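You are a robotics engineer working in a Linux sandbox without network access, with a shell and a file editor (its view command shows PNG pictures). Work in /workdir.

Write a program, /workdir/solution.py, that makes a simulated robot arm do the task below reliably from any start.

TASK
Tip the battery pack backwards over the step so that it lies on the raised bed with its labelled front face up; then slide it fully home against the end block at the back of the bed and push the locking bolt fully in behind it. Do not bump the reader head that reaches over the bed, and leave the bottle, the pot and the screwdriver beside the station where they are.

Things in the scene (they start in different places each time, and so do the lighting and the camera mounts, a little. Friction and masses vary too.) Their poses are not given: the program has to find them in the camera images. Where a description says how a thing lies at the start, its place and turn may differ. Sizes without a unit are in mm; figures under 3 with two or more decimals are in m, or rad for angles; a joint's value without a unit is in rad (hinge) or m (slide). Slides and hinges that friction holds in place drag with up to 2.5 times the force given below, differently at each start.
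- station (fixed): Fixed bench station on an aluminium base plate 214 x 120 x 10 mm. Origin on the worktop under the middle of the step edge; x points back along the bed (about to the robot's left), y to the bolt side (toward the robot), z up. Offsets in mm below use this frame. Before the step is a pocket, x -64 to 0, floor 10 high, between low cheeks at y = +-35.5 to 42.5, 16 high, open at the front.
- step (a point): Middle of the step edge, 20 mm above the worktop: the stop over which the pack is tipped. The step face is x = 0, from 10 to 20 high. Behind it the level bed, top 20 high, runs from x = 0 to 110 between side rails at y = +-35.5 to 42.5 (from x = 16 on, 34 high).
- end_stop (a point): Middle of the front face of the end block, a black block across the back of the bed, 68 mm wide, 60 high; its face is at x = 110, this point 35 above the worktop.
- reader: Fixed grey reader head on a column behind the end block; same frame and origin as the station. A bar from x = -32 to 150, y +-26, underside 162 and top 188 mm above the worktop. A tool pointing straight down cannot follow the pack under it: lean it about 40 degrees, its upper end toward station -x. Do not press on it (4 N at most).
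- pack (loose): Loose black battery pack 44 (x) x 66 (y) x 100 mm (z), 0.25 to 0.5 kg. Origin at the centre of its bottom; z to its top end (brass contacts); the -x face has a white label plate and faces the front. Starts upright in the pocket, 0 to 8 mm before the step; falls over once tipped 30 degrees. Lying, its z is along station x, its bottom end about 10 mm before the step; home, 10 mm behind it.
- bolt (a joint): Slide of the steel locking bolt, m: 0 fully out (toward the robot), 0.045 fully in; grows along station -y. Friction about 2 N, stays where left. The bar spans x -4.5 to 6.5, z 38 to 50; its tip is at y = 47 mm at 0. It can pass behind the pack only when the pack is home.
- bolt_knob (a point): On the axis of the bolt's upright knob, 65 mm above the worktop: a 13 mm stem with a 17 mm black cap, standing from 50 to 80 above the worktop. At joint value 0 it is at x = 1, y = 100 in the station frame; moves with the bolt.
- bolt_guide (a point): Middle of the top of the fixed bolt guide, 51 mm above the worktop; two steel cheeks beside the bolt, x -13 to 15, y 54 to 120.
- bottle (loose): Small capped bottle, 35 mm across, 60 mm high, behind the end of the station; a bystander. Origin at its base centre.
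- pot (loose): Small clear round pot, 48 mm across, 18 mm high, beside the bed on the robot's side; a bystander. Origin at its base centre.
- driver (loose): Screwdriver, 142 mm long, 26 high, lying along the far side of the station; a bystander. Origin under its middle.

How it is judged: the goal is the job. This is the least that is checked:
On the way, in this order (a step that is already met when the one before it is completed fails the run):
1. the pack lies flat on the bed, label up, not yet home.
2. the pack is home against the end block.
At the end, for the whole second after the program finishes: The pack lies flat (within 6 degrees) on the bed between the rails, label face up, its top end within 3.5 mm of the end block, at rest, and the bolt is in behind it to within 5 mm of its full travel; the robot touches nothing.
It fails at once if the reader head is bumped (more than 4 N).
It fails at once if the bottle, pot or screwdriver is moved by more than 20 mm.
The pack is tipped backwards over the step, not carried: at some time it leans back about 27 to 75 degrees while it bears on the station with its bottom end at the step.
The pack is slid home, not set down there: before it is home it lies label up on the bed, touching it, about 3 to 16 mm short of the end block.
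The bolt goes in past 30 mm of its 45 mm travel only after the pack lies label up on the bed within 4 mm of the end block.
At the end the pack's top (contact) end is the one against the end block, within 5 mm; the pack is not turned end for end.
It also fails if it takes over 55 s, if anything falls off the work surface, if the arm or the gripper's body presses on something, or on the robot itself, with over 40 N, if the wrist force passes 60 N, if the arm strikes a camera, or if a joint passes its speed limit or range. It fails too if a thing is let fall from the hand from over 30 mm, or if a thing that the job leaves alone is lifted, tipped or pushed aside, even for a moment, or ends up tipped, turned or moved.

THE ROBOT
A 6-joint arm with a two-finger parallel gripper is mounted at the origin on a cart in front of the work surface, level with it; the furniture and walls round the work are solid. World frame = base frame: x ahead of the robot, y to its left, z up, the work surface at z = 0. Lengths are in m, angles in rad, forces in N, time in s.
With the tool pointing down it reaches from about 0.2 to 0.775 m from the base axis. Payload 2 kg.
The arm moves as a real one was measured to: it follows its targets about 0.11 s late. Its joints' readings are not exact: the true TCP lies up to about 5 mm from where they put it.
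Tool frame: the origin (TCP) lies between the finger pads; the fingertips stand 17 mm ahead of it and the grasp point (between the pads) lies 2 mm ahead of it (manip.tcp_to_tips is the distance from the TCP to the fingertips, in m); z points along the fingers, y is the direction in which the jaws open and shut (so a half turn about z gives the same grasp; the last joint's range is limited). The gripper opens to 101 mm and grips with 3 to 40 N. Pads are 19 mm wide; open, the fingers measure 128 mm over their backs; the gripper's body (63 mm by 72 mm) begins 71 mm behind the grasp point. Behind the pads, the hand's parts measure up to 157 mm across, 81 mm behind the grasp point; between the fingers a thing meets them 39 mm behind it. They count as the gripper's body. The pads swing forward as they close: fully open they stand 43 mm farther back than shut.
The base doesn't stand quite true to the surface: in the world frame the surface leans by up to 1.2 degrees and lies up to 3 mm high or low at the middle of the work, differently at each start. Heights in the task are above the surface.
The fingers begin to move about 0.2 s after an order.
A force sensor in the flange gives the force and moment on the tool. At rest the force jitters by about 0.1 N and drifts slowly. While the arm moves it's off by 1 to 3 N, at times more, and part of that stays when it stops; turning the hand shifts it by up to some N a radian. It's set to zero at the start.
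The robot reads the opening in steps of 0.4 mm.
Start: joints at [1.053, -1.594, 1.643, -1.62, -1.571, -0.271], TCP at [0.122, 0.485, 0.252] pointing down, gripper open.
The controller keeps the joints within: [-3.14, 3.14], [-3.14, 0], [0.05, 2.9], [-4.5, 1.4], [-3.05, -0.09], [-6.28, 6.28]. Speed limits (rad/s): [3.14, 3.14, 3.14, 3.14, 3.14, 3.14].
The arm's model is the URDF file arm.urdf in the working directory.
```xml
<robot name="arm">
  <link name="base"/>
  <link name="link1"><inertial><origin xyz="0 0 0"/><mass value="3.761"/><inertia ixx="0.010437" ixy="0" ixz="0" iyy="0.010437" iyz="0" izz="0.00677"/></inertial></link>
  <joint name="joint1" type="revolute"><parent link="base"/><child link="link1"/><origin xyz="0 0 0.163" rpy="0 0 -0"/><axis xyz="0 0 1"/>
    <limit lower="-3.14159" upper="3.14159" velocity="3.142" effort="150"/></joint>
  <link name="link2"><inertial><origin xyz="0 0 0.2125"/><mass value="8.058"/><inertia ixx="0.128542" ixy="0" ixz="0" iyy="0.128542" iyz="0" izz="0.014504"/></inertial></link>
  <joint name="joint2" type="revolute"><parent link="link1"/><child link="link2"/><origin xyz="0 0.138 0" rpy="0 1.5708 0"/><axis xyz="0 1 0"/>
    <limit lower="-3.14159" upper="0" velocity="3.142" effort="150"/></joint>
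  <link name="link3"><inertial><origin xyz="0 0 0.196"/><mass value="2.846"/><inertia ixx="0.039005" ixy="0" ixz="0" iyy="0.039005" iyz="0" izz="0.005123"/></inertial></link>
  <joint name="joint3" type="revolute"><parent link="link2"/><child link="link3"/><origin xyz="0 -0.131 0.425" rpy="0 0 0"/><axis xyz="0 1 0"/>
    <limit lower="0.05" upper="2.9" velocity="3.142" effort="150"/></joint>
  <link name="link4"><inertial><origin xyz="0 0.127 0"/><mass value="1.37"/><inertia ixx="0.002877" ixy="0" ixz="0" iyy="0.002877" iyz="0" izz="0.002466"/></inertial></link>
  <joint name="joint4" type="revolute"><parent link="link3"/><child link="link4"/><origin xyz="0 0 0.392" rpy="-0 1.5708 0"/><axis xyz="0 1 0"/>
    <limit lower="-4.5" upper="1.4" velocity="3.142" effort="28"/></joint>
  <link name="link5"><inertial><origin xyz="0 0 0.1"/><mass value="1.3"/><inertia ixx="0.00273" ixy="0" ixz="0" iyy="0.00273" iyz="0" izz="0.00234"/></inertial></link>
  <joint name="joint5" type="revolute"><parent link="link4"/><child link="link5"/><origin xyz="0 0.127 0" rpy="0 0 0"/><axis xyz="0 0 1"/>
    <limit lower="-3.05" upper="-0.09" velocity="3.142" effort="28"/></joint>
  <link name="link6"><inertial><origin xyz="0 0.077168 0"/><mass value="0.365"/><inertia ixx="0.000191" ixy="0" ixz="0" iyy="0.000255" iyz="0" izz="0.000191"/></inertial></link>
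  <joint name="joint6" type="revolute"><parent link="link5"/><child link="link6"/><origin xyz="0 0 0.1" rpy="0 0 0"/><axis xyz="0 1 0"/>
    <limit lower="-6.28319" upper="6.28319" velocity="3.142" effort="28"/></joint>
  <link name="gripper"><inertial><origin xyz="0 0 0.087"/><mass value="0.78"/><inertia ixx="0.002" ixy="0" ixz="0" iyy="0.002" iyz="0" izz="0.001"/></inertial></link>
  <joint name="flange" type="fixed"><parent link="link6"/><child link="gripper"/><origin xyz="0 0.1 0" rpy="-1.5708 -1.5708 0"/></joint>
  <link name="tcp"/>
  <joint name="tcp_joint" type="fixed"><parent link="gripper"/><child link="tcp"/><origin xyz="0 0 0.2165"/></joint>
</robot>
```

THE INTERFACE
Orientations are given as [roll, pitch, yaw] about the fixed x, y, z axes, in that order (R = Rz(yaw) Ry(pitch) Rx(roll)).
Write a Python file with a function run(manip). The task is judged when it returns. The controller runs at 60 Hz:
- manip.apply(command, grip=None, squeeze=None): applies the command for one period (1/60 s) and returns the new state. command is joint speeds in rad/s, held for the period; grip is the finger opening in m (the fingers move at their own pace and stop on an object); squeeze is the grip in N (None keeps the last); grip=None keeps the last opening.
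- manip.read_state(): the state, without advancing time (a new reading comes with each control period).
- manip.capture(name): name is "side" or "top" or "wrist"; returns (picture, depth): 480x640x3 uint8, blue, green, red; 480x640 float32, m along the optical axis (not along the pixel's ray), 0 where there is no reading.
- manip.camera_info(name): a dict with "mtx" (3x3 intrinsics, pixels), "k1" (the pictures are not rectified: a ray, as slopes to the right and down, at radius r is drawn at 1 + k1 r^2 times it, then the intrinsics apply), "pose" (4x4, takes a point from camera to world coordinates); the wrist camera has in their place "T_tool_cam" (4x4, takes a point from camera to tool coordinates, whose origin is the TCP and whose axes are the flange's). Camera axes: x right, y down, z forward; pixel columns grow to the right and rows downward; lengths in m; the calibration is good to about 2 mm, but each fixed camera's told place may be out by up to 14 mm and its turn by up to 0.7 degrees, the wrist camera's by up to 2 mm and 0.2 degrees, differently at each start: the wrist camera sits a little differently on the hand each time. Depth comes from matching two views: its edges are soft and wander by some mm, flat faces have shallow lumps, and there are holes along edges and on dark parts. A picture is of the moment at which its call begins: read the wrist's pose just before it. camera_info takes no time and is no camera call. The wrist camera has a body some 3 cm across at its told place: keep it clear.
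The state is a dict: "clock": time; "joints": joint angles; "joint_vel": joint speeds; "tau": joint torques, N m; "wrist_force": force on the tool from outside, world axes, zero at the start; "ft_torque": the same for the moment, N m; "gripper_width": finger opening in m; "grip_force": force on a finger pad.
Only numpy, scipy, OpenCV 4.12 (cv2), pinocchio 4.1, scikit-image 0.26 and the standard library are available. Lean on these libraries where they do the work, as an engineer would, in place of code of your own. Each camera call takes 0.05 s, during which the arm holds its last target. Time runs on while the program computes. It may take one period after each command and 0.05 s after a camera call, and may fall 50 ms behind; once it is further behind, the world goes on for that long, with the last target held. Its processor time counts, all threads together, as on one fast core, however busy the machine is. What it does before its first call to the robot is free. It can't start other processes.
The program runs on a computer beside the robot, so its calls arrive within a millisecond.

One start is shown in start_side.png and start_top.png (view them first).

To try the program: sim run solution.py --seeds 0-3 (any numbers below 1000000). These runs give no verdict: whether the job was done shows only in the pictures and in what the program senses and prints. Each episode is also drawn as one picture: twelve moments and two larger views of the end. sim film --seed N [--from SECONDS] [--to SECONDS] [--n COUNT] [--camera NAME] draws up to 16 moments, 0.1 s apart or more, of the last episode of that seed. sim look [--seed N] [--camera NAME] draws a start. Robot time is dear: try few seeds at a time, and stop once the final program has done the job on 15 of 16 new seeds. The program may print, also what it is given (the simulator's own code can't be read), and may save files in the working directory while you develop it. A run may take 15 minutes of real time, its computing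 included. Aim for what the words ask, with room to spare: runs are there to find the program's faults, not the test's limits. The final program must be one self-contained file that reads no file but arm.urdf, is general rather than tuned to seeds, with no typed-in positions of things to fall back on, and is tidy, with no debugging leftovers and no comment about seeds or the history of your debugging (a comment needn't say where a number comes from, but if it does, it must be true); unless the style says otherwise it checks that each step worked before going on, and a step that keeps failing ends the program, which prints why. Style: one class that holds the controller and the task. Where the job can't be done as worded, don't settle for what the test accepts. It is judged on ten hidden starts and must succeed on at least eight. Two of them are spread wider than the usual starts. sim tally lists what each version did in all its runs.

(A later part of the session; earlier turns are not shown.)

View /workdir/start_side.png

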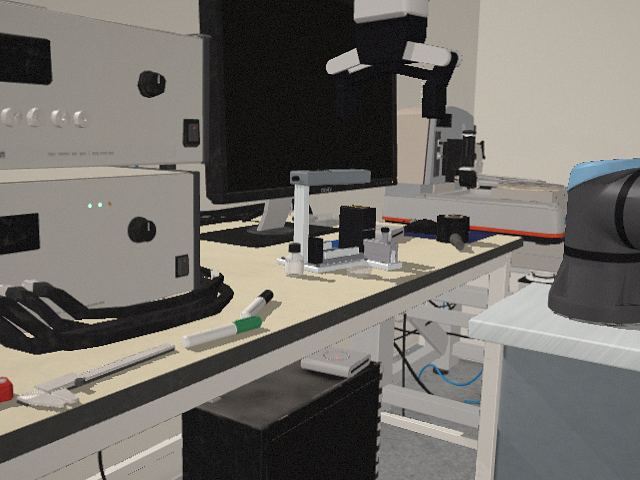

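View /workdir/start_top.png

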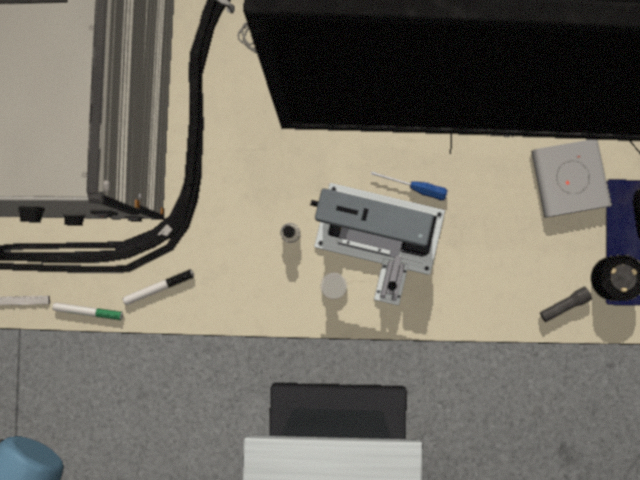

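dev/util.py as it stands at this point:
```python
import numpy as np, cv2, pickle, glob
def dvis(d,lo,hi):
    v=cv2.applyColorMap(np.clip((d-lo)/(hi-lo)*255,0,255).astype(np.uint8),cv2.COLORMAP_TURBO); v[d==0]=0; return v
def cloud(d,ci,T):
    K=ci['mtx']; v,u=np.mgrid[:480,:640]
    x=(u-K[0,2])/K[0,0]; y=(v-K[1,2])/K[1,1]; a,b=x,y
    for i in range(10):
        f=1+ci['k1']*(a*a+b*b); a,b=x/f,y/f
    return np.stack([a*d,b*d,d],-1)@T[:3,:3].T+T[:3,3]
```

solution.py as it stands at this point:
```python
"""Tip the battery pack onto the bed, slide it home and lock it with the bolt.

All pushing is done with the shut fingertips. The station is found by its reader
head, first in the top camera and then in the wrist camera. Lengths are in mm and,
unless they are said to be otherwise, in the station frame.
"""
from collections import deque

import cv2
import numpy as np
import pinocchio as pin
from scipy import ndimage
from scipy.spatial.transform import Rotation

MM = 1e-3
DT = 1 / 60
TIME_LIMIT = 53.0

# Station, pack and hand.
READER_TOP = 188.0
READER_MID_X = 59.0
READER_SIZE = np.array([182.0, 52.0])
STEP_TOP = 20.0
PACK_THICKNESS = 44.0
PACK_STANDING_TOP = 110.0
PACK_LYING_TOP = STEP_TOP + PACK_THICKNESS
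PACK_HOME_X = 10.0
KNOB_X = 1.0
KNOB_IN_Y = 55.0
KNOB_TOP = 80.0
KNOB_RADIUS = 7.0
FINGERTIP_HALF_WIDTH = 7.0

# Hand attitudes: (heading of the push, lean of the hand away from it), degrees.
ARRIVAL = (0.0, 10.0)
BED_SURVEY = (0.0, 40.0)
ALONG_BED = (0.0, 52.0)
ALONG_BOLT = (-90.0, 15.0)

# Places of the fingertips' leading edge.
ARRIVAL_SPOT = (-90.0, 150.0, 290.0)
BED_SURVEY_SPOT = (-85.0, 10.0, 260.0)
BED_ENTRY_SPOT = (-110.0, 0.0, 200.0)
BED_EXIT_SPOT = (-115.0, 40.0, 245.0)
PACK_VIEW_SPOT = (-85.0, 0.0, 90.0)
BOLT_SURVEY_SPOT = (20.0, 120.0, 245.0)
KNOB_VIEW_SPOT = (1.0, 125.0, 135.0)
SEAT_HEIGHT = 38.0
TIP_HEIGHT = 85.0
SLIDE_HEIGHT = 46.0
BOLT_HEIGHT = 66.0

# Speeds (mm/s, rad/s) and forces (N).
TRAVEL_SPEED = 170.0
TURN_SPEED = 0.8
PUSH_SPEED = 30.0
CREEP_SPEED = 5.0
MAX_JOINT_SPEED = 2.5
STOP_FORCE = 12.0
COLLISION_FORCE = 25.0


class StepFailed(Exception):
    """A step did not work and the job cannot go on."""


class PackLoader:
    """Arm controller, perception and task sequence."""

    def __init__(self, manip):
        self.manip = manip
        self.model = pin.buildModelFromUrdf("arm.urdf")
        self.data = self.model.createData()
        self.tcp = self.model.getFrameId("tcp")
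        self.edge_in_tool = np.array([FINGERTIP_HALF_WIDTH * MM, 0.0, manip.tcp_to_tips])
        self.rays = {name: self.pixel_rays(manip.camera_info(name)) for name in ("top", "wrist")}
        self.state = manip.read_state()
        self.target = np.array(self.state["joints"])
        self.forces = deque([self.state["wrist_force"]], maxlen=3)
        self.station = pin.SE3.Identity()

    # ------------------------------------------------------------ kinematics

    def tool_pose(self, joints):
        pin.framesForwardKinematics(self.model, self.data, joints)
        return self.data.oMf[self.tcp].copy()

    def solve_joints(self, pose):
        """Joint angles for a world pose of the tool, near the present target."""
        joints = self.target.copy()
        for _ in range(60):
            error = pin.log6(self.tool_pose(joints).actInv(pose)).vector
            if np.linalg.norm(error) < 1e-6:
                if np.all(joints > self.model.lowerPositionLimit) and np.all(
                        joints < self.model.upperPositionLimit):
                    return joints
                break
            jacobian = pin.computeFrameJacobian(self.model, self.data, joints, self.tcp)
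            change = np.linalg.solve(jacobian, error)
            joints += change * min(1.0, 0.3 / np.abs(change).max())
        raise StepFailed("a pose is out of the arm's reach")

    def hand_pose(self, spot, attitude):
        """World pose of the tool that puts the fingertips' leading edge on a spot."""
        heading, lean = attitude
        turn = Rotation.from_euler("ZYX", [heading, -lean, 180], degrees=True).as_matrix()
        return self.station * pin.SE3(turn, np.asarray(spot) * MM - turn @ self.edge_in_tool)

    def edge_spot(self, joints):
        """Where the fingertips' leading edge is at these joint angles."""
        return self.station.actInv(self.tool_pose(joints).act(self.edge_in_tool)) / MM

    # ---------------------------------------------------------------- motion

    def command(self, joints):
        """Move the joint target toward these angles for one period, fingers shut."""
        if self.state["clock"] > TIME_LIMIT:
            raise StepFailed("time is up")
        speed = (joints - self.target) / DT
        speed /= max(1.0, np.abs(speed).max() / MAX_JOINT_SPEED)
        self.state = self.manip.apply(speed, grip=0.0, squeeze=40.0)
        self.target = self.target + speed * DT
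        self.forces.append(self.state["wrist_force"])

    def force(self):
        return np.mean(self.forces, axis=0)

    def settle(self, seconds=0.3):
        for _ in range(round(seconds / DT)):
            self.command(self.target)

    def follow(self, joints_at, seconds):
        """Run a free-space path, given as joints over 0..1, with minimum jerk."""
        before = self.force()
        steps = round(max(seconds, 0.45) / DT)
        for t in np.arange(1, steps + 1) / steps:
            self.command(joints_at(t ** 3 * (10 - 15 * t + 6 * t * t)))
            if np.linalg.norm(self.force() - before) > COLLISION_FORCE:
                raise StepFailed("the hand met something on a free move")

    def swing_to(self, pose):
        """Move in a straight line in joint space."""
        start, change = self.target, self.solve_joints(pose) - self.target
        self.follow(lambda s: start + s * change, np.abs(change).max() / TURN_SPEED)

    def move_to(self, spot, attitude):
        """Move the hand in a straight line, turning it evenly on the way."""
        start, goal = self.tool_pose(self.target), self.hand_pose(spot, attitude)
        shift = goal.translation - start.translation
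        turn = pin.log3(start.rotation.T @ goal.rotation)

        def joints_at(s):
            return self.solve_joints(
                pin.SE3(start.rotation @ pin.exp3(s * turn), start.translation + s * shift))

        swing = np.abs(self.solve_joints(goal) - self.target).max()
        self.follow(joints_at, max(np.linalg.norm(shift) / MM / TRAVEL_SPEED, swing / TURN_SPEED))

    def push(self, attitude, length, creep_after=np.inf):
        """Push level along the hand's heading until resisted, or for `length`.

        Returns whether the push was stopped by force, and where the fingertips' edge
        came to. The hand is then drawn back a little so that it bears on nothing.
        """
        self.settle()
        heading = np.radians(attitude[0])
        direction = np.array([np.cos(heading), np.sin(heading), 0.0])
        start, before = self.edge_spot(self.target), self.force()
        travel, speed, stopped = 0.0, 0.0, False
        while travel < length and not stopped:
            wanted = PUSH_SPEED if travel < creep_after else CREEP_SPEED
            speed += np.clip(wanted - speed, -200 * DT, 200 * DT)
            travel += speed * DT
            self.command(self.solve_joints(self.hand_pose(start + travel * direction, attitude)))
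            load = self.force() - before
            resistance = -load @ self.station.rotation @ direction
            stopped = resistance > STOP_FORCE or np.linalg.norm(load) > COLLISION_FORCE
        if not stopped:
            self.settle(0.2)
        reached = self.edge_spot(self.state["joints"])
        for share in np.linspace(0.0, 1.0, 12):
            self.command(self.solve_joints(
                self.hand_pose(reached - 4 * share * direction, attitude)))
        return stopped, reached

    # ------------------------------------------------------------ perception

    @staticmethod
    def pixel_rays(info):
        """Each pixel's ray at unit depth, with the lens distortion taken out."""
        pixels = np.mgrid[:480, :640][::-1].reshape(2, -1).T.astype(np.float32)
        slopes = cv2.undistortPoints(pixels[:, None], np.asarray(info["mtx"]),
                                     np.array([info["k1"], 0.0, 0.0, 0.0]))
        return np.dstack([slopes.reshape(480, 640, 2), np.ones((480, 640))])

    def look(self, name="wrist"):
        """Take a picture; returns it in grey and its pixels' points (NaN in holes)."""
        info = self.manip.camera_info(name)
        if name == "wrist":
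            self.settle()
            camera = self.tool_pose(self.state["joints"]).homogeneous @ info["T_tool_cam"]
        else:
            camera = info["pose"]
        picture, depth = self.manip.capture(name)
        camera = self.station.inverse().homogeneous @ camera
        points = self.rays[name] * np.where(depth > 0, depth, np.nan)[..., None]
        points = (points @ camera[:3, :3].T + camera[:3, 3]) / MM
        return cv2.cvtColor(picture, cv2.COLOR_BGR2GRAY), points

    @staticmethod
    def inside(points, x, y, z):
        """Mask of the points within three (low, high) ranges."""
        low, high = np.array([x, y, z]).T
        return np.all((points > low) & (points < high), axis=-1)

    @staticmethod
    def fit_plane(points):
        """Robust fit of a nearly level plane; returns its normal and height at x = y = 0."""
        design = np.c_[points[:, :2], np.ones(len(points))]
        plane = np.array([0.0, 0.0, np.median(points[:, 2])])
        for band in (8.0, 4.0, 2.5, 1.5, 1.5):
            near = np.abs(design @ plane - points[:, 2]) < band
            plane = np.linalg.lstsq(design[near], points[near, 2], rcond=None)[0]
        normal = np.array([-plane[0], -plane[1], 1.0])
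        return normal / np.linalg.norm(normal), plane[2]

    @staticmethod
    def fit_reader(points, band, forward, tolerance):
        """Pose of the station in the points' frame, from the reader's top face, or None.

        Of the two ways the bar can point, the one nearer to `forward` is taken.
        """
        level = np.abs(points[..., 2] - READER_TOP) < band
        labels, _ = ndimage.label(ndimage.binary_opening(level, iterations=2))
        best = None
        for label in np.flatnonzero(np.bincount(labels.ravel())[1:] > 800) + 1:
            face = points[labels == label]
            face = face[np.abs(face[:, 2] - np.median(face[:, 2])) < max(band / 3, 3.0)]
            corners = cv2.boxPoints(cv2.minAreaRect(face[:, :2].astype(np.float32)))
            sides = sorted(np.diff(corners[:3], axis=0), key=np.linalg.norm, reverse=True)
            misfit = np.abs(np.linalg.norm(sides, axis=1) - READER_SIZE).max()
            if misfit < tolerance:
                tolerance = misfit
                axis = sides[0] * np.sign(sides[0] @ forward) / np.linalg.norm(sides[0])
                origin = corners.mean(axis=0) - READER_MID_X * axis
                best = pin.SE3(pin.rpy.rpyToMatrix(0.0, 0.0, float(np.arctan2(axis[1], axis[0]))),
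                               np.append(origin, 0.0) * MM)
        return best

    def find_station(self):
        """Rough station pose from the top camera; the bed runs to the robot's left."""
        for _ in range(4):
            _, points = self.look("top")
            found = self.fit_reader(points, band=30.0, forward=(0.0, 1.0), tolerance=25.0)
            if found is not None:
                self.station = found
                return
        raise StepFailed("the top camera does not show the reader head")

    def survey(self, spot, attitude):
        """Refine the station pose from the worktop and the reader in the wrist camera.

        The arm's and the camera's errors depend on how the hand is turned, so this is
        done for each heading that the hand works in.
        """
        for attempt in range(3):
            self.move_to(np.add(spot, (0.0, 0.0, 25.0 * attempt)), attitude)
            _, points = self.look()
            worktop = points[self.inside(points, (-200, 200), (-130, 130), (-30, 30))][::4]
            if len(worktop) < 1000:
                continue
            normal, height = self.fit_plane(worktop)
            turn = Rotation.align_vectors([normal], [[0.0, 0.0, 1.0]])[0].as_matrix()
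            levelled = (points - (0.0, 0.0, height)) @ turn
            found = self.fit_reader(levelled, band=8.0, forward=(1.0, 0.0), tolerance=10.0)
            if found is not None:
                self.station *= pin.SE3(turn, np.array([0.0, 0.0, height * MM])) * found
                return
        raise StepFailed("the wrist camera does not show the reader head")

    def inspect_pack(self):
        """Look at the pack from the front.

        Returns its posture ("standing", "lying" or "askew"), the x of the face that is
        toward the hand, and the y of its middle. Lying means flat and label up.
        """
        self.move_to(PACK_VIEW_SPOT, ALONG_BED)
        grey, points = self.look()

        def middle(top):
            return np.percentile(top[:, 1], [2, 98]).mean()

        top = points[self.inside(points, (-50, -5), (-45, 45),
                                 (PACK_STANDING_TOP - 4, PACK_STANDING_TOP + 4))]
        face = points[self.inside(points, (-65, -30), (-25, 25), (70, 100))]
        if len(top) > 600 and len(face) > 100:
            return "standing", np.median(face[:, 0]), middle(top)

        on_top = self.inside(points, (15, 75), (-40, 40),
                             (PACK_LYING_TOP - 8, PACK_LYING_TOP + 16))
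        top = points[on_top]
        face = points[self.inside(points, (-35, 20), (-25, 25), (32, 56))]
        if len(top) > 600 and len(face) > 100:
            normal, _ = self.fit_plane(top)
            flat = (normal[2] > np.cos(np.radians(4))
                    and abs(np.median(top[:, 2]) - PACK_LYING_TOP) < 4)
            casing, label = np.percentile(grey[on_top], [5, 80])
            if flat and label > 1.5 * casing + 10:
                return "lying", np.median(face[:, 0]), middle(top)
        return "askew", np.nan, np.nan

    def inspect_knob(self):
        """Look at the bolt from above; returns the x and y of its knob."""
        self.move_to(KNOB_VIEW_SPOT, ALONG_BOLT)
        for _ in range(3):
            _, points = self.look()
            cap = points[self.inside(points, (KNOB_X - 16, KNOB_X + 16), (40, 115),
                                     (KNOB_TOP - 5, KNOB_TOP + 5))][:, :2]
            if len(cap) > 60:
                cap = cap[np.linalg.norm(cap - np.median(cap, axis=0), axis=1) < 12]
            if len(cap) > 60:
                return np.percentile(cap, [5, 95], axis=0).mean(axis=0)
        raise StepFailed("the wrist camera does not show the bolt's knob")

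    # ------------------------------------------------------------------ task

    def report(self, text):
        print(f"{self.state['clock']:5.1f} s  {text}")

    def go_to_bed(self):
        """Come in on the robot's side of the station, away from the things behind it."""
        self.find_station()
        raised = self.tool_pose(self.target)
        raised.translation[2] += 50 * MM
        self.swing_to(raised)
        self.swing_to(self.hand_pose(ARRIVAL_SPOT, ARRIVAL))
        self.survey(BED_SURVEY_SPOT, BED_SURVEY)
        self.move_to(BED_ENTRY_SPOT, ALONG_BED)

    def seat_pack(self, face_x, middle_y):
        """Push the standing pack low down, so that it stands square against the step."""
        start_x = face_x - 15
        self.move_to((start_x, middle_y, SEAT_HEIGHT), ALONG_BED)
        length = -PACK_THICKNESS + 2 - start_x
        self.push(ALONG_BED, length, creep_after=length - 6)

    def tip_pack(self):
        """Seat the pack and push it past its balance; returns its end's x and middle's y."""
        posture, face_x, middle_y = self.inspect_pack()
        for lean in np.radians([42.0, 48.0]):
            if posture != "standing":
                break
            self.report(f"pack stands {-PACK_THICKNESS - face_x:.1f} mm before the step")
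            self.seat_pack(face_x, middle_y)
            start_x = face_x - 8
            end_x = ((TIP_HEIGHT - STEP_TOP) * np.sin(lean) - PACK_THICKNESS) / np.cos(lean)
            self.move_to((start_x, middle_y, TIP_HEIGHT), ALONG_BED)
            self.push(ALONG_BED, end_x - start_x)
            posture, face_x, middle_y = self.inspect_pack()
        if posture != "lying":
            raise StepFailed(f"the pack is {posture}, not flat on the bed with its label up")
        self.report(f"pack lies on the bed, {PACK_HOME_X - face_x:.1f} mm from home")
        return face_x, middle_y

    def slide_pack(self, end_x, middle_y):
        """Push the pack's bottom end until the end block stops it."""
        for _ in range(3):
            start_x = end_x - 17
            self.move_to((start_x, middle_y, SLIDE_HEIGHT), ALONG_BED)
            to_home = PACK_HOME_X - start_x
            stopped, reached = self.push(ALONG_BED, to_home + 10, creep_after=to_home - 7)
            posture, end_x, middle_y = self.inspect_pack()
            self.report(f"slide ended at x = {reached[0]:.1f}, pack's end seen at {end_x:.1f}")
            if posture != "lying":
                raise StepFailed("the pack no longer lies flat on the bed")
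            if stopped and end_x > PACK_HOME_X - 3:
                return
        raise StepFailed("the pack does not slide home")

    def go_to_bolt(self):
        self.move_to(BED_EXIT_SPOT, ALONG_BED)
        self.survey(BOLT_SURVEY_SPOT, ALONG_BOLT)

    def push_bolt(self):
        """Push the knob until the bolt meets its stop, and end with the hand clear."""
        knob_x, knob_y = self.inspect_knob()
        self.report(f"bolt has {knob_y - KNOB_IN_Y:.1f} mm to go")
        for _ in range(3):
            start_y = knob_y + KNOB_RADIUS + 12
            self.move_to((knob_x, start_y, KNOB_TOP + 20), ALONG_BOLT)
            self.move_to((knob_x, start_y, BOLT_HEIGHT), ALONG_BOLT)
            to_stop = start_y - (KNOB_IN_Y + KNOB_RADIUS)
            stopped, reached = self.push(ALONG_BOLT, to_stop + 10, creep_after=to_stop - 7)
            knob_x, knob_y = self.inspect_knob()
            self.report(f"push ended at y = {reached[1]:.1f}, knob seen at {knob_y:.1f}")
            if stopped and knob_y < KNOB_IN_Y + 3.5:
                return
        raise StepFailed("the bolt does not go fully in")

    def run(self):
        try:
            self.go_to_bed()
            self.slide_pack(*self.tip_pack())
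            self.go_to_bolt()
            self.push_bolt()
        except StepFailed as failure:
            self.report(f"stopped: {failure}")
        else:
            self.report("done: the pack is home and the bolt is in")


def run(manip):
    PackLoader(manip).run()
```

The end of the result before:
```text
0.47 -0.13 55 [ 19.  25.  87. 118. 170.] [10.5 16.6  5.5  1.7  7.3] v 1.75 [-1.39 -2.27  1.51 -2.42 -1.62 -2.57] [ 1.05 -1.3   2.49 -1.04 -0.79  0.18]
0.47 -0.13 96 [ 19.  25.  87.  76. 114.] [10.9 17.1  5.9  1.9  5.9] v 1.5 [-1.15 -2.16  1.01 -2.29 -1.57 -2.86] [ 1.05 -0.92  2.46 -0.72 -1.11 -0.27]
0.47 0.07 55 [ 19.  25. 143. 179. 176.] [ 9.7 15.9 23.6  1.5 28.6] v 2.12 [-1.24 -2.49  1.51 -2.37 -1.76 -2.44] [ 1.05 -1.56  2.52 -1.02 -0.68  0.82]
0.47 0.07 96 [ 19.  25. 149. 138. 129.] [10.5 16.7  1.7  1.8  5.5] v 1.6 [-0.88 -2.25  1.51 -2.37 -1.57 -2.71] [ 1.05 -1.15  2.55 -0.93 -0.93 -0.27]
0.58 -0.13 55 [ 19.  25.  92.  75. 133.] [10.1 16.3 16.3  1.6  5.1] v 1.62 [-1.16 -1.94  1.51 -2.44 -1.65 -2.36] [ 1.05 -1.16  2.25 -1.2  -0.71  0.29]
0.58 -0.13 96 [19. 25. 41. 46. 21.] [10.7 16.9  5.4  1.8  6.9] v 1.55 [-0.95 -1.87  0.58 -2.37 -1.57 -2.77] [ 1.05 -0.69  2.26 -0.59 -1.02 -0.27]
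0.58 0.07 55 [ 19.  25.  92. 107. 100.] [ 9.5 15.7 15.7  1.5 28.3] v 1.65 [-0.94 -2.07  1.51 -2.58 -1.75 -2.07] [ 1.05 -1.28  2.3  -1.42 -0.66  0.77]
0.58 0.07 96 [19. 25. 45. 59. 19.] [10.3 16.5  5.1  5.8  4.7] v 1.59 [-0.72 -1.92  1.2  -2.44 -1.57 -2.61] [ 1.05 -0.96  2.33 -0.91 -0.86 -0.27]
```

```bash
cd /workdir; cat solution.py dev/tail.py > dev/dbg.py; sim run dev/dbg.py --seeds 7,11,12,16 || sim run dev/dbg.py --seeds 9-12
```

```text
seed 7: ran (29.23 s, 0.05 s of it while the program computed)
  peaks (forces smoothed over 0.04 s; joint_speed as a share of its limit): {'wrist_N': 15.08, 'joint_speed': 0.52}
  printed:
      5.2 s  pack stands 5.7 mm before the step
     11.7 s  pack lies on the bed, 34.4 mm from home
     16.8 s  slide ended at x = 11.5, pack's end seen at 10.6
     22.5 s  bolt has 41.0 mm to go
     27.9 s  push ended at y = 61.0, knob seen at 54.5
     27.9 s  done: the pack is home and the bolt is in
    /workdir/data/r_1799214872357.pkl [0.569 0.03  0.005] [-0.3 -1.1 69.8]
seed 11: ran (29.47 s)
  peaks (forces smoothed over 0.04 s; joint_speed as a share of its limit): {'wrist_N': 16.03, 'joint_speed': 0.52}
  printed:
      5.5 s  pack stands 6.5 mm before the step
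     12.2 s  pack lies on the bed, 30.9 mm from home
     17.1 s  slide ended at x = 11.4, pack's end seen at 11.2
     22.7 s  bolt has 35.0 mm to go
     28.1 s  push ended at y = 60.1, knob seen at 55.0
     28.1 s  done: the pack is home and the bolt is in
    /workdir/data/r_1799214872779.pkl [ 0.539 -0.077 -0.003] [-0.8  0.3 64.8]
seed 12: ran (28.77 s, 0.06 s of it while the program computed)
  peaks (forces smoothed over 0.04 s; joint_speed as a share of its limit): {'wrist_N': 15.75, 'joint_speed': 0.53}
  printed:
      5.3 s  pack stands 5.1 mm before the step
     11.8 s  pack lies on the bed, 30.5 mm from home
     16.7 s  slide ended at x = 11.1, pack's end seen at 10.8
     22.5 s  bolt has 37.1 mm to go
     27.4 s  push ended at y = 62.4, knob seen at 55.3
     27.4 s  done: the pack is home and the bolt is in
    /workdir/data/r_1799214871416.pkl [ 0.535 -0.01   0.003] [-1.1  0.1 68.3]
seed 16: ran (29.22 s, 0.06 s of it while the program computed)
  peaks (forces smoothed over 0.04 s; joint_speed as a share of its limit): {'wrist_N': 14.88, 'joint_speed': 0.5}
  printed:
      5.7 s  pack stands 3.5 mm before the step
     12.1 s  pack lies on the bed, 31.7 mm from home
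     17.3 s  slide ended at x = 12.3, pack's end seen at 10.3
     22.6 s  bolt has 33.7 mm to go
     27.9 s  push ended at y = 60.3, knob seen at 54.0
     27.9 s  done: the pack is home and the bolt is in
    /workdir/data/r_1799214874882.pkl [ 0.539 -0.14   0.007] [-0.1  0.6 72.3]
seed 7 drawn, picture: /workdir/pics/film_8_7.png
seed 11 drawn, picture: /workdir/pics/film_8_11.png
seed 12 drawn, picture: /workdir/pics/film_8_12.png
seed 16 drawn, picture: /workdir/pics/film_8_16.png
4 run
```

```bash
cd /workdir; cat > /tmp/m.py <<'E'
import sys; sys.path[:0]=['dev','.']
from util import *
from solution import *
np.set_printoptions(precision=1,suppress=True,linewidth=200)
I=PackLoader.inside; ims=[]
for f in sorted(glob.glob('data/r_*'))[1:]:
    L,V=pickle.load(open(f,'rb')); print(f,len(V))
    for k,band in ((0,30),(1,8),(5,8)):
        tol=[t for t in range(1,26) if PackLoader.fit_reader(V[k][2],band,(1,0),t) is not None]; print('  reader misfit <',tol[:1],end='')
    print()
    for t,g,p in V[2:5]:
        a=I(p,(-50,-5),(-45,45),(106,114)); b=I(p,(-65,-30),(-25,25),(70,100)); c=I(p,(15,75),(-40,40),(56,80)); d=I(p,(-35,20),(-25,25),(32,56))
        print('  ',a.sum(),b.sum(),c.sum(),d.sum(),end=' ')
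        if c.sum()>600: print(np.degrees(np.arccos(PackLoader.fit_plane(p[c])[0][2])).round(1),np.median(p[c][:,2]).round(1),np.percentile(g[c],[5,50,80,90]),np.percentile(p[c][:,1],[2,98]),end='')
        elif a.sum(): print(np.percentile(p[a][:,1],[2,98]),end='')
        print()
    print('   knob',[I(v[2],(-15,17),(40,115),(75,85)).sum() for v in V[6:]])
    ims.append(cv2.resize(cv2.hconcat([V[k][1] for k in (1,3,5,7)]),None,fx=.6,fy=.6))
cv2.imwrite('/tmp/z.png',cv2.vconcat(ims))
E
python3 /tmp/m.py
```

View /tmp/z.png

```text
data/r_1799214871416.pkl 8
  reader misfit < [5]  reader misfit < [2]  reader misfit < [1]
   5639 2216 25 0 [-31.8  29. ]
   0 0 3957 1014 0.2 64.3 [  5. 128. 132. 134.] [-32.4  29.8]
   0 0 3758 943 0.6 64.3 [  4.  24. 128. 131.] [-32.1  30. ]
   knob [np.int64(357), np.int64(393)]
data/r_1799214872357.pkl 8
  reader misfit < [3]  reader misfit < [4]  reader misfit < [3]
   5270 2208 17 0 [-29.2  31.3]
   0 0 3726 911 0.3 63.1 [  3.  75.  90. 100.] [-29.7  31.6]
   0 0 3620 1097 0.6 63.1 [ 1. 23. 75. 88.] [-29.4  32.2]
   knob [np.int64(328), np.int64(347)]
data/r_1799214872779.pkl 8
  reader misfit < [4]  reader misfit < [3]  reader misfit < [1]
   5572 2209 21 0 [-28.5  32. ]
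   0 0 3970 1008 0.2 64.6 [ 15. 140. 200. 201.] [-29.4  32.2]
   0 0 3954 926 0.6 64.4 [ 12.  37. 142. 197.] [-29.   33.2]
   knob [np.int64(353), np.int64(382)]
data/r_1799214874882.pkl 8
  reader misfit < [4]  reader misfit < [3]  reader misfit < [2]
   5674 2280 31 0 [-32.4  28.3]
   0 0 4035 1127 0.2 63.3 [ 30.  97. 160. 166.] [-33.   29.6]
   0 0 4094 1097 0.5 63.2 [ 29.   46.   99.  155.7] [-33.   29.1]
   knob [np.int64(317), np.int64(377)]
```

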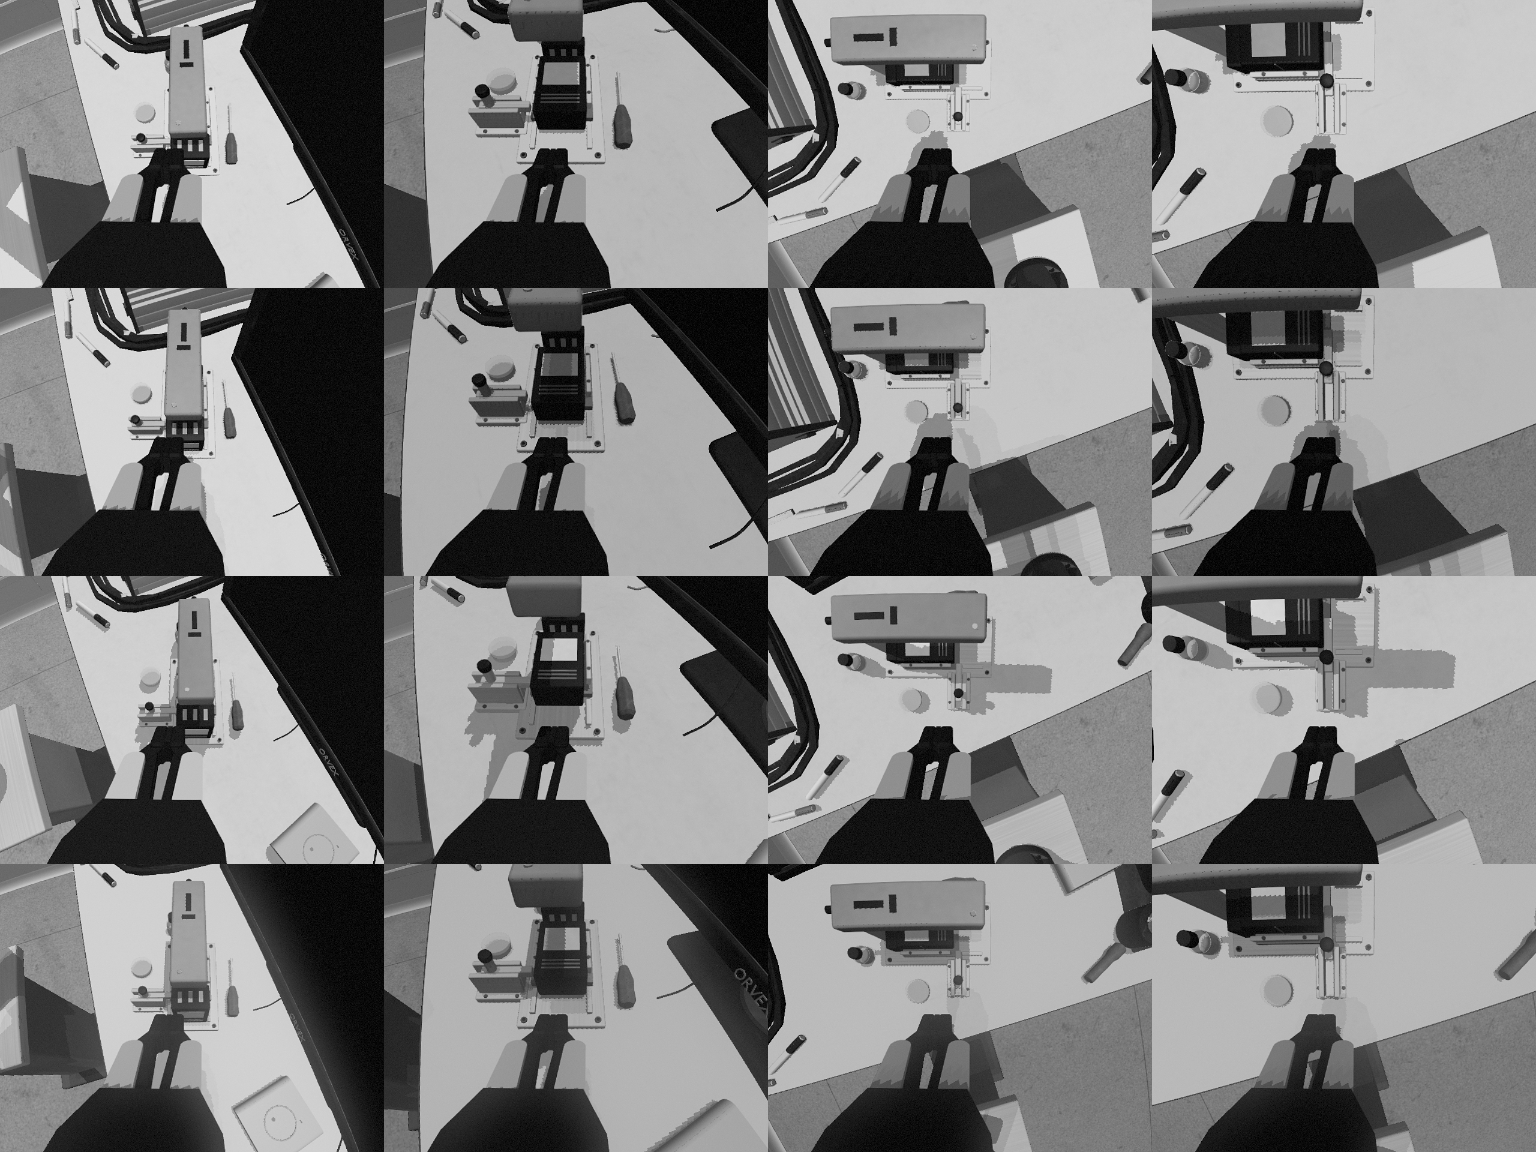

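```bash
cd /workdir; sed -i 's/(-35, 20), (-25, 25), (32, 56)/(-45, 20), (-25, 25), (32, 56)/; s/BED_SURVEY_SPOT = (-85.0/BED_SURVEY_SPOT = (-92.0/; s/\[5, 80\]/[5, 85]/' solution.py; sim run solution.py --seeds 100-107
```

```text
seed 100: ran (29.17 s, 0.07 s of it while the program computed)
  peaks (forces smoothed over 0.04 s; joint_speed as a share of its limit): {'wrist_N': 17.12, 'joint_speed': 0.54}
  printed:
      5.2 s  pack stands -0.8 mm before the step
     11.3 s  pack lies on the bed, 30.6 mm from home
     16.6 s  slide ended at x = 13.2, pack's end seen at 11.9
     22.5 s  bolt has 33.3 mm to go
     27.8 s  push ended at y = 60.4, knob seen at 54.3
     27.8 s  done: the pack is home and the bolt is in
seed 101: ran (29.57 s, 0.07 s of it while the program computed)
  peaks (forces smoothed over 0.04 s; joint_speed as a share of its limit): {'wrist_N': 15.02, 'joint_speed': 0.52}
  printed:
      5.4 s  pack stands 5.0 mm before the step
     12.0 s  pack lies on the bed, 31.7 mm from home
     17.1 s  slide ended at x = 12.3, pack's end seen at 11.7
     22.7 s  bolt has 38.9 mm to go
     28.2 s  push ended at y = 60.5, knob seen at 54.8
     28.2 s  done: the pack is home and the bolt is in
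seed 102: ran (28.35 s, 0.07 s of it while the program computed)
  peaks (forces smoothed over 0.04 s; joint_speed as a share of its limit): {'wrist_N': 18.17, 'joint_speed': 0.52}
  printed:
      5.3 s  pack stands 1.4 mm before the step
     11.7 s  pack lies on the bed, 29.2 mm from home
     16.4 s  slide ended at x = 10.6, pack's end seen at 11.9
     21.9 s  bolt has 34.0 mm to go
     27.0 s  push ended at y = 61.9, knob seen at 53.7
     27.0 s  done: the pack is home and the bolt is in
seed 103: ran (29.0 s, 0.07 s of it while the program computed)
  peaks (forces smoothed over 0.04 s; joint_speed as a share of its limit): {'wrist_N': 15.15, 'joint_speed': 0.49}
  printed:
      6.0 s  pack stands 0.6 mm before the step
     12.2 s  pack lies on the bed, 30.4 mm from home
     17.3 s  slide ended at x = 11.5, pack's end seen at 11.1
     22.1 s  bolt has 41.7 mm to go
     27.6 s  push ended at y = 60.4, knob seen at 55.0
     27.6 s  done: the pack is home and the bolt is in
seed 104: ran (29.23 s, 0.05 s of it while the program computed)
  peaks (forces smoothed over 0.04 s; joint_speed as a share of its limit): {'wrist_N': 16.76, 'joint_speed': 0.52}
  printed:
      5.4 s  pack stands 5.7 mm before the step
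     12.1 s  pack lies on the bed, 32.1 mm from home
     16.9 s  slide ended at x = 10.8, pack's end seen at 10.2
     22.5 s  bolt has 38.9 mm to go
     27.9 s  push ended at y = 60.9, knob seen at 55.3
     27.9 s  done: the pack is home and the bolt is in
seed 105: ran (28.53 s)
  peaks (forces smoothed over 0.04 s; joint_speed as a share of its limit): {'wrist_N': 15.23, 'joint_speed': 0.52}
  printed:
      5.2 s  pack stands 4.3 mm before the step
     11.7 s  pack lies on the bed, 31.1 mm from home
     16.6 s  slide ended at x = 11.1, pack's end seen at 10.8
     22.1 s  bolt has 36.4 mm to go
     27.2 s  push ended at y = 62.1, knob seen at 54.4
     27.2 s  done: the pack is home and the bolt is in
seed 106: ran (28.77 s, 0.07 s of it while the program computed)
  peaks (forces smoothed over 0.04 s; joint_speed as a share of its limit): {'wrist_N': 14.93, 'joint_speed': 0.49}
  printed:
      6.0 s  pack stands 0.0 mm before the step
     12.1 s  pack lies on the bed, 31.6 mm from home
     17.2 s  slide ended at x = 11.4, pack's end seen at 11.3
     22.1 s  bolt has 43.1 mm to go
     27.4 s  push ended at y = 61.5, knob seen at 54.2
     27.4 s  done: the pack is home and the bolt is in
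seed 107: ran (28.43 s, 0.05 s of it while the program computed)
  peaks (forces smoothed over 0.04 s; joint_speed as a share of its limit): {'wrist_N': 14.59, 'joint_speed': 0.5}
  printed:
      5.7 s  pack stands 4.4 mm before the step
     12.0 s  pack lies on the bed, 30.6 mm from home
     16.7 s  slide ended at x = 10.1, pack's end seen at 10.3
     21.9 s  bolt has 41.4 mm to go
     27.1 s  push ended at y = 62.1, knob seen at 55.0
     27.1 s  done: the pack is home and the bolt is in
seed 100 drawn, picture: /workdir/pics/film_16_100.png
seed 101 drawn, picture: /workdir/pics/film_16_101.png
seed 102 drawn, picture: /workdir/pics/film_16_102.png
seed 103 drawn, picture: /workdir/pics/film_16_103.png
seed 104 drawn, picture: /workdir/pics/film_16_104.png
seed 105 drawn, picture: /workdir/pics/film_16_105.png
seed 106 drawn, picture: /workdir/pics/film_16_106.png
seed 107 drawn, picture: /workdir/pics/film_16_107.png
8 run
```

```bash
cd /workdir; sim run solution.py --seeds 108-115 | grep -v drawn; sim tally; python3 -c "
import cv2,glob
im=[]
for s in range(100,116):
    a=cv2.imread(glob.glob('pics/film_*_%d.png'%s)[0]); im.append(cv2.hconcat([a[675:905,20:380],a[760:990,720:1000]]))
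im+= [im[0]*0]*2
cv2.imwrite('/tmp/z.png',cv2.vconcat([cv2.hconcat(im[i*3:i*3+3]) for i in range(6)]))"
```

View /tmp/z.png

```text
seed 108: ran (29.62 s, 0.06 s of it while the program computed)
  peaks (forces smoothed over 0.04 s; joint_speed as a share of its limit): {'wrist_N': 15.58, 'joint_speed': 0.54}
  printed:
      5.2 s  pack stands 5.7 mm before the step
     11.8 s  pack lies on the bed, 31.9 mm from home
     16.8 s  slide ended at x = 11.4, pack's end seen at 11.0
     22.6 s  bolt has 43.1 mm to go
     28.3 s  push ended at y = 60.2, knob seen at 54.8
     28.3 s  done: the pack is home and the bolt is in
seed 109: ran (28.77 s, 0.06 s of it while the program computed)
  peaks (forces smoothed over 0.04 s; joint_speed as a share of its limit): {'wrist_N': 14.81, 'joint_speed': 0.51}
  printed:
      5.7 s  pack stands 3.3 mm before the step
     12.2 s  pack lies on the bed, 32.3 mm from home
     17.0 s  slide ended at x = 10.3, pack's end seen at 10.0
     22.4 s  bolt has 38.0 mm to go
     27.4 s  push ended at y = 62.4, knob seen at 54.8
     27.4 s  done: the pack is home and the bolt is in
seed 110: ran (29.52 s, 0.06 s of it while the program computed)
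  peaks (forces smoothed over 0.04 s; joint_speed as a share of its limit): {'wrist_N': 14.95, 'joint_speed': 0.5}
  printed:
      5.5 s  pack stands 5.3 mm before the step
     12.2 s  pack lies on the bed, 32.7 mm from home
     17.6 s  slide ended at x = 13.3, pack's end seen at 11.0
     22.9 s  bolt has 35.1 mm to go
     28.2 s  push ended at y = 60.7, knob seen at 54.1
     28.2 s  done: the pack is home and the bolt is in
seed 111: ran (28.71 s, 0.06 s of it while the program computed)
  peaks (forces smoothed over 0.04 s; joint_speed as a share of its limit): {'wrist_N': 15.09, 'joint_speed': 0.51}
  printed:
      5.5 s  pack stands 1.9 mm before the step
     11.9 s  pack lies on the bed, 30.5 mm from home
     16.9 s  slide ended at x = 11.5, pack's end seen at 10.8
     22.3 s  bolt has 35.1 mm to go
     27.4 s  push ended at y = 61.7, knob seen at 54.6
     27.4 s  done: the pack is home and the bolt is in
seed 112: ran (28.98 s)
  peaks (forces smoothed over 0.04 s; joint_speed as a share of its limit): {'wrist_N': 18.95, 'joint_speed': 0.54}
  printed:
      5.1 s  pack stands 7.2 mm before the step
     11.8 s  pack lies on the bed, 33.0 mm from home
     16.6 s  slide ended at x = 10.7, pack's end seen at 10.3
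     22.4 s  bolt has 43.1 mm to go
     27.6 s  push ended at y = 62.5, knob seen at 54.9
     27.6 s  done: the pack is home and the bolt is in
seed 113: ran (27.65 s, 0.05 s of it while the program computed)
  peaks (forces smoothed over 0.04 s; joint_speed as a share of its limit): {'wrist_N': 15.46, 'joint_speed': 0.5}
  printed:
      5.5 s  pack stands 4.6 mm before the step
     11.7 s  pack lies on the bed, 32.8 mm from home
     16.3 s  slide ended at x = 9.4, pack's end seen at 10.0
     21.6 s  bolt has 35.4 mm to go
     26.3 s  push ended at y = 63.6, knob seen at 54.7
     26.3 s  done: the pack is home and the bolt is in
seed 114: ran (28.45 s, 0.05 s of it while the program computed)
  peaks (forces smoothed over 0.04 s; joint_speed as a share of its limit): {'wrist_N': 15.79, 'joint_speed': 0.49}
  printed:
      5.9 s  pack stands 4.0 mm before the step
     12.1 s  pack lies on the bed, 31.8 mm from home
     16.8 s  slide ended at x = 9.6, pack's end seen at 10.1
     21.8 s  bolt has 39.6 mm to go
     27.1 s  push ended at y = 61.0, knob seen at 54.8
     27.1 s  done: the pack is home and the bolt is in
seed 115: ran (28.03 s, 0.07 s of it while the program computed)
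  peaks (forces smoothed over 0.04 s; joint_speed as a share of its limit): {'wrist_N': 15.28, 'joint_speed': 0.52}
  printed:
      5.5 s  pack stands 8.0 mm before the step
     11.6 s  pack lies on the bed, 33.1 mm from home
     16.1 s  slide ended at x = 8.8, pack's end seen at 10.1
     21.6 s  bolt has 41.4 mm to go
     26.7 s  push ended at y = 62.9, knob seen at 54.6
     26.7 s  done: the pack is home and the bolt is in
8 run
version 1, dev/p0.py: 1 runs, on seeds 0; peak wrist force 0 N, highest fall 0 mm, largest shift of a thing to be left alone 0 mm
version 2, dev/p1.py: 2 runs, on seeds 1-2; peak wrist force 3 N, highest fall 0 mm, largest shift of a thing to be left alone 0 mm
version 3, dev/dbg.py: 1 runs, on seeds 1; peak wrist force 15 N, highest fall 0 mm, largest shift of a thing to be left alone 0 mm
version 4, dev/dbg.py: 4 runs, on seeds 7,11-12,16; peak wrist force 16 N, highest fall 0 mm, largest shift of a thing to be left alone 0 mm
version 5, solution.py as it stands: 16 runs, on seeds 100-115; peak wrist force 19 N, highest fall 1 mm, largest shift of a thing to be left alone 0 mm
```

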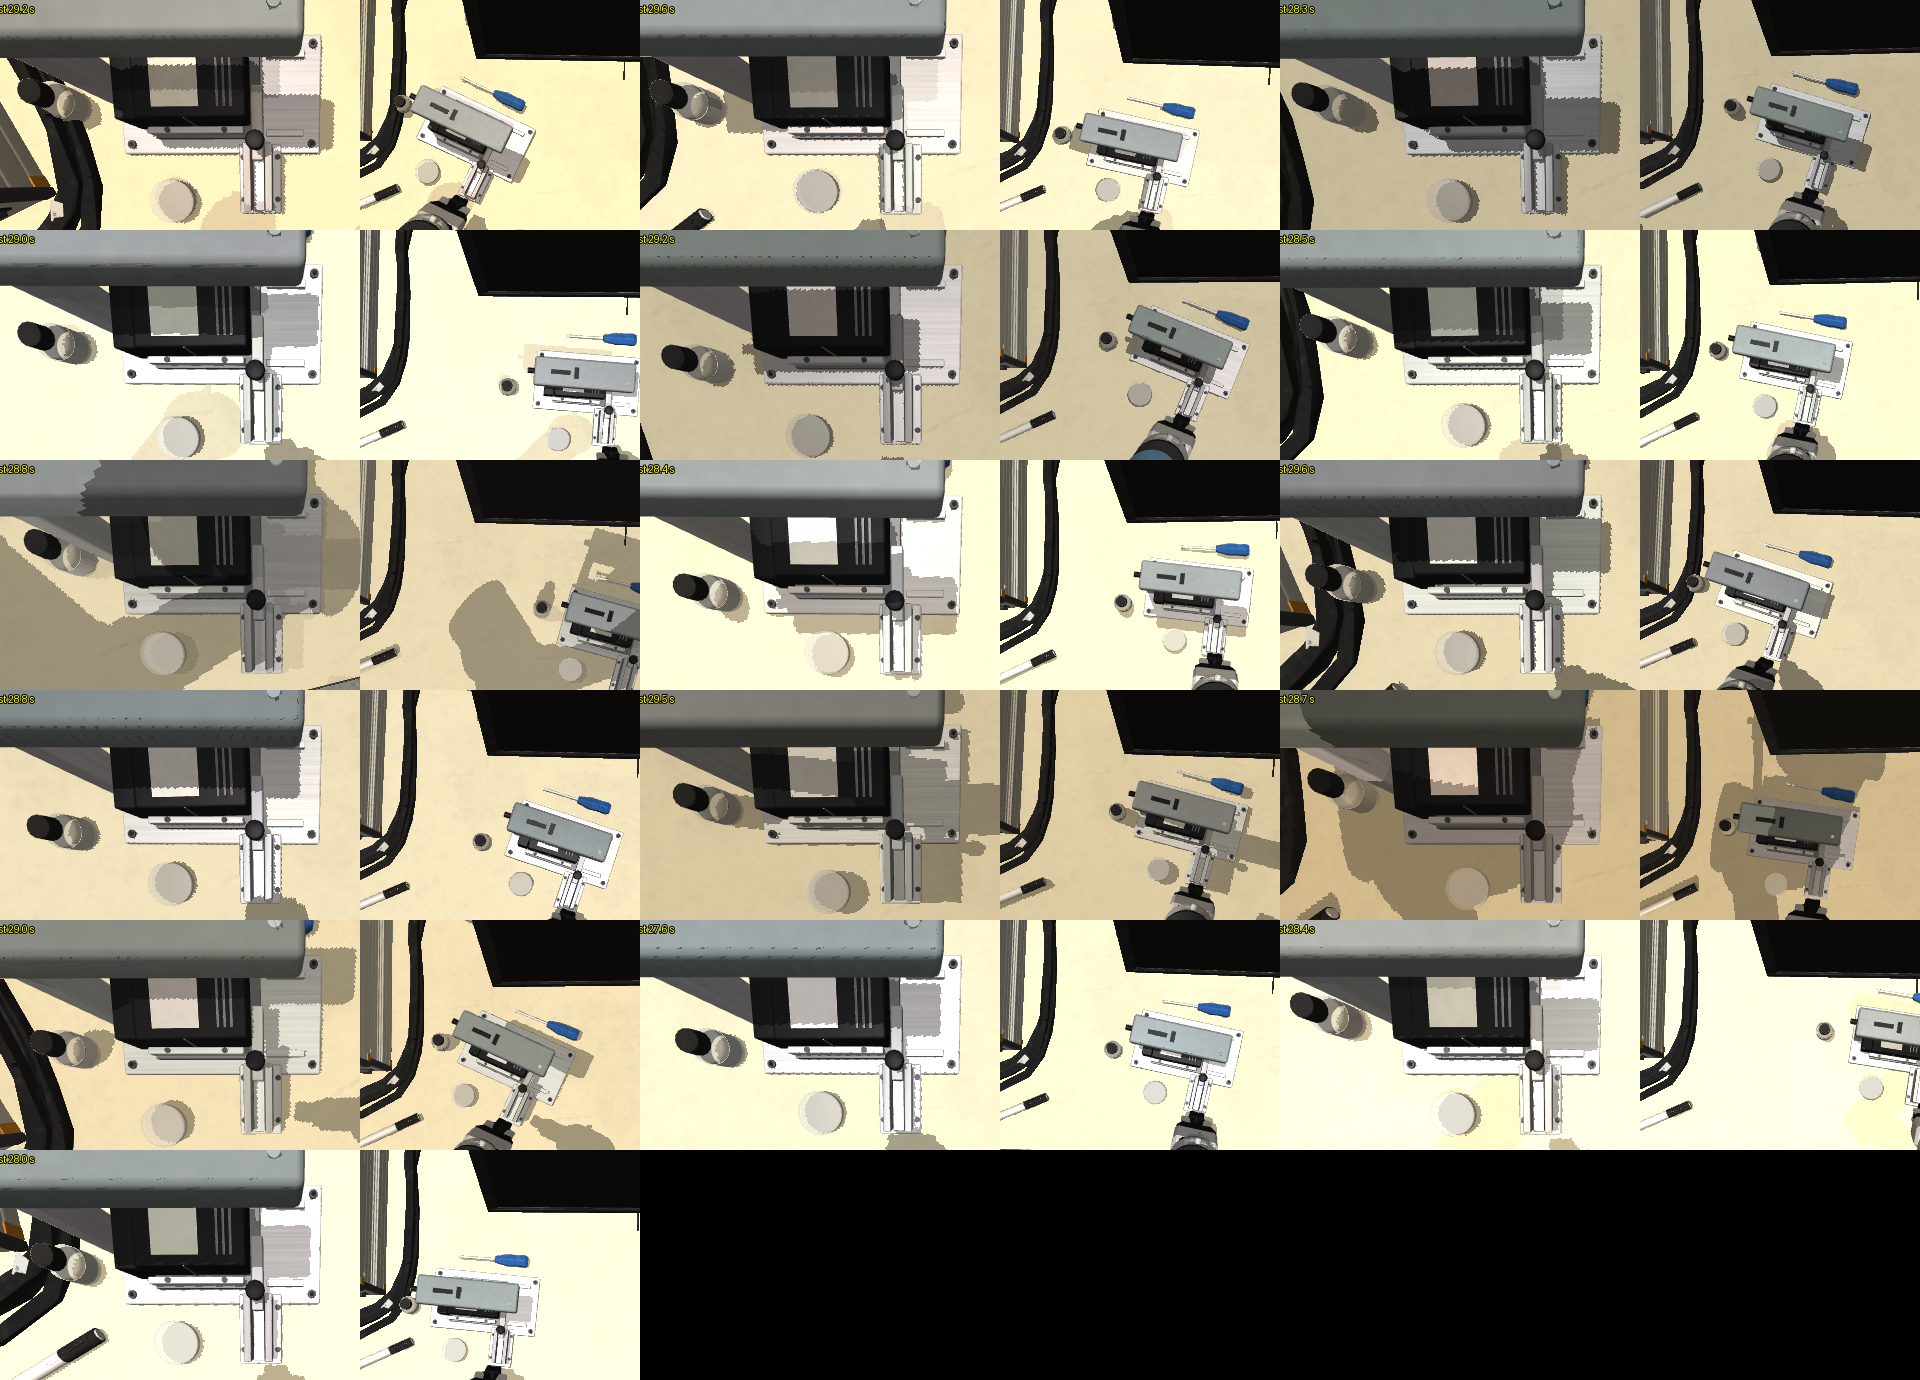

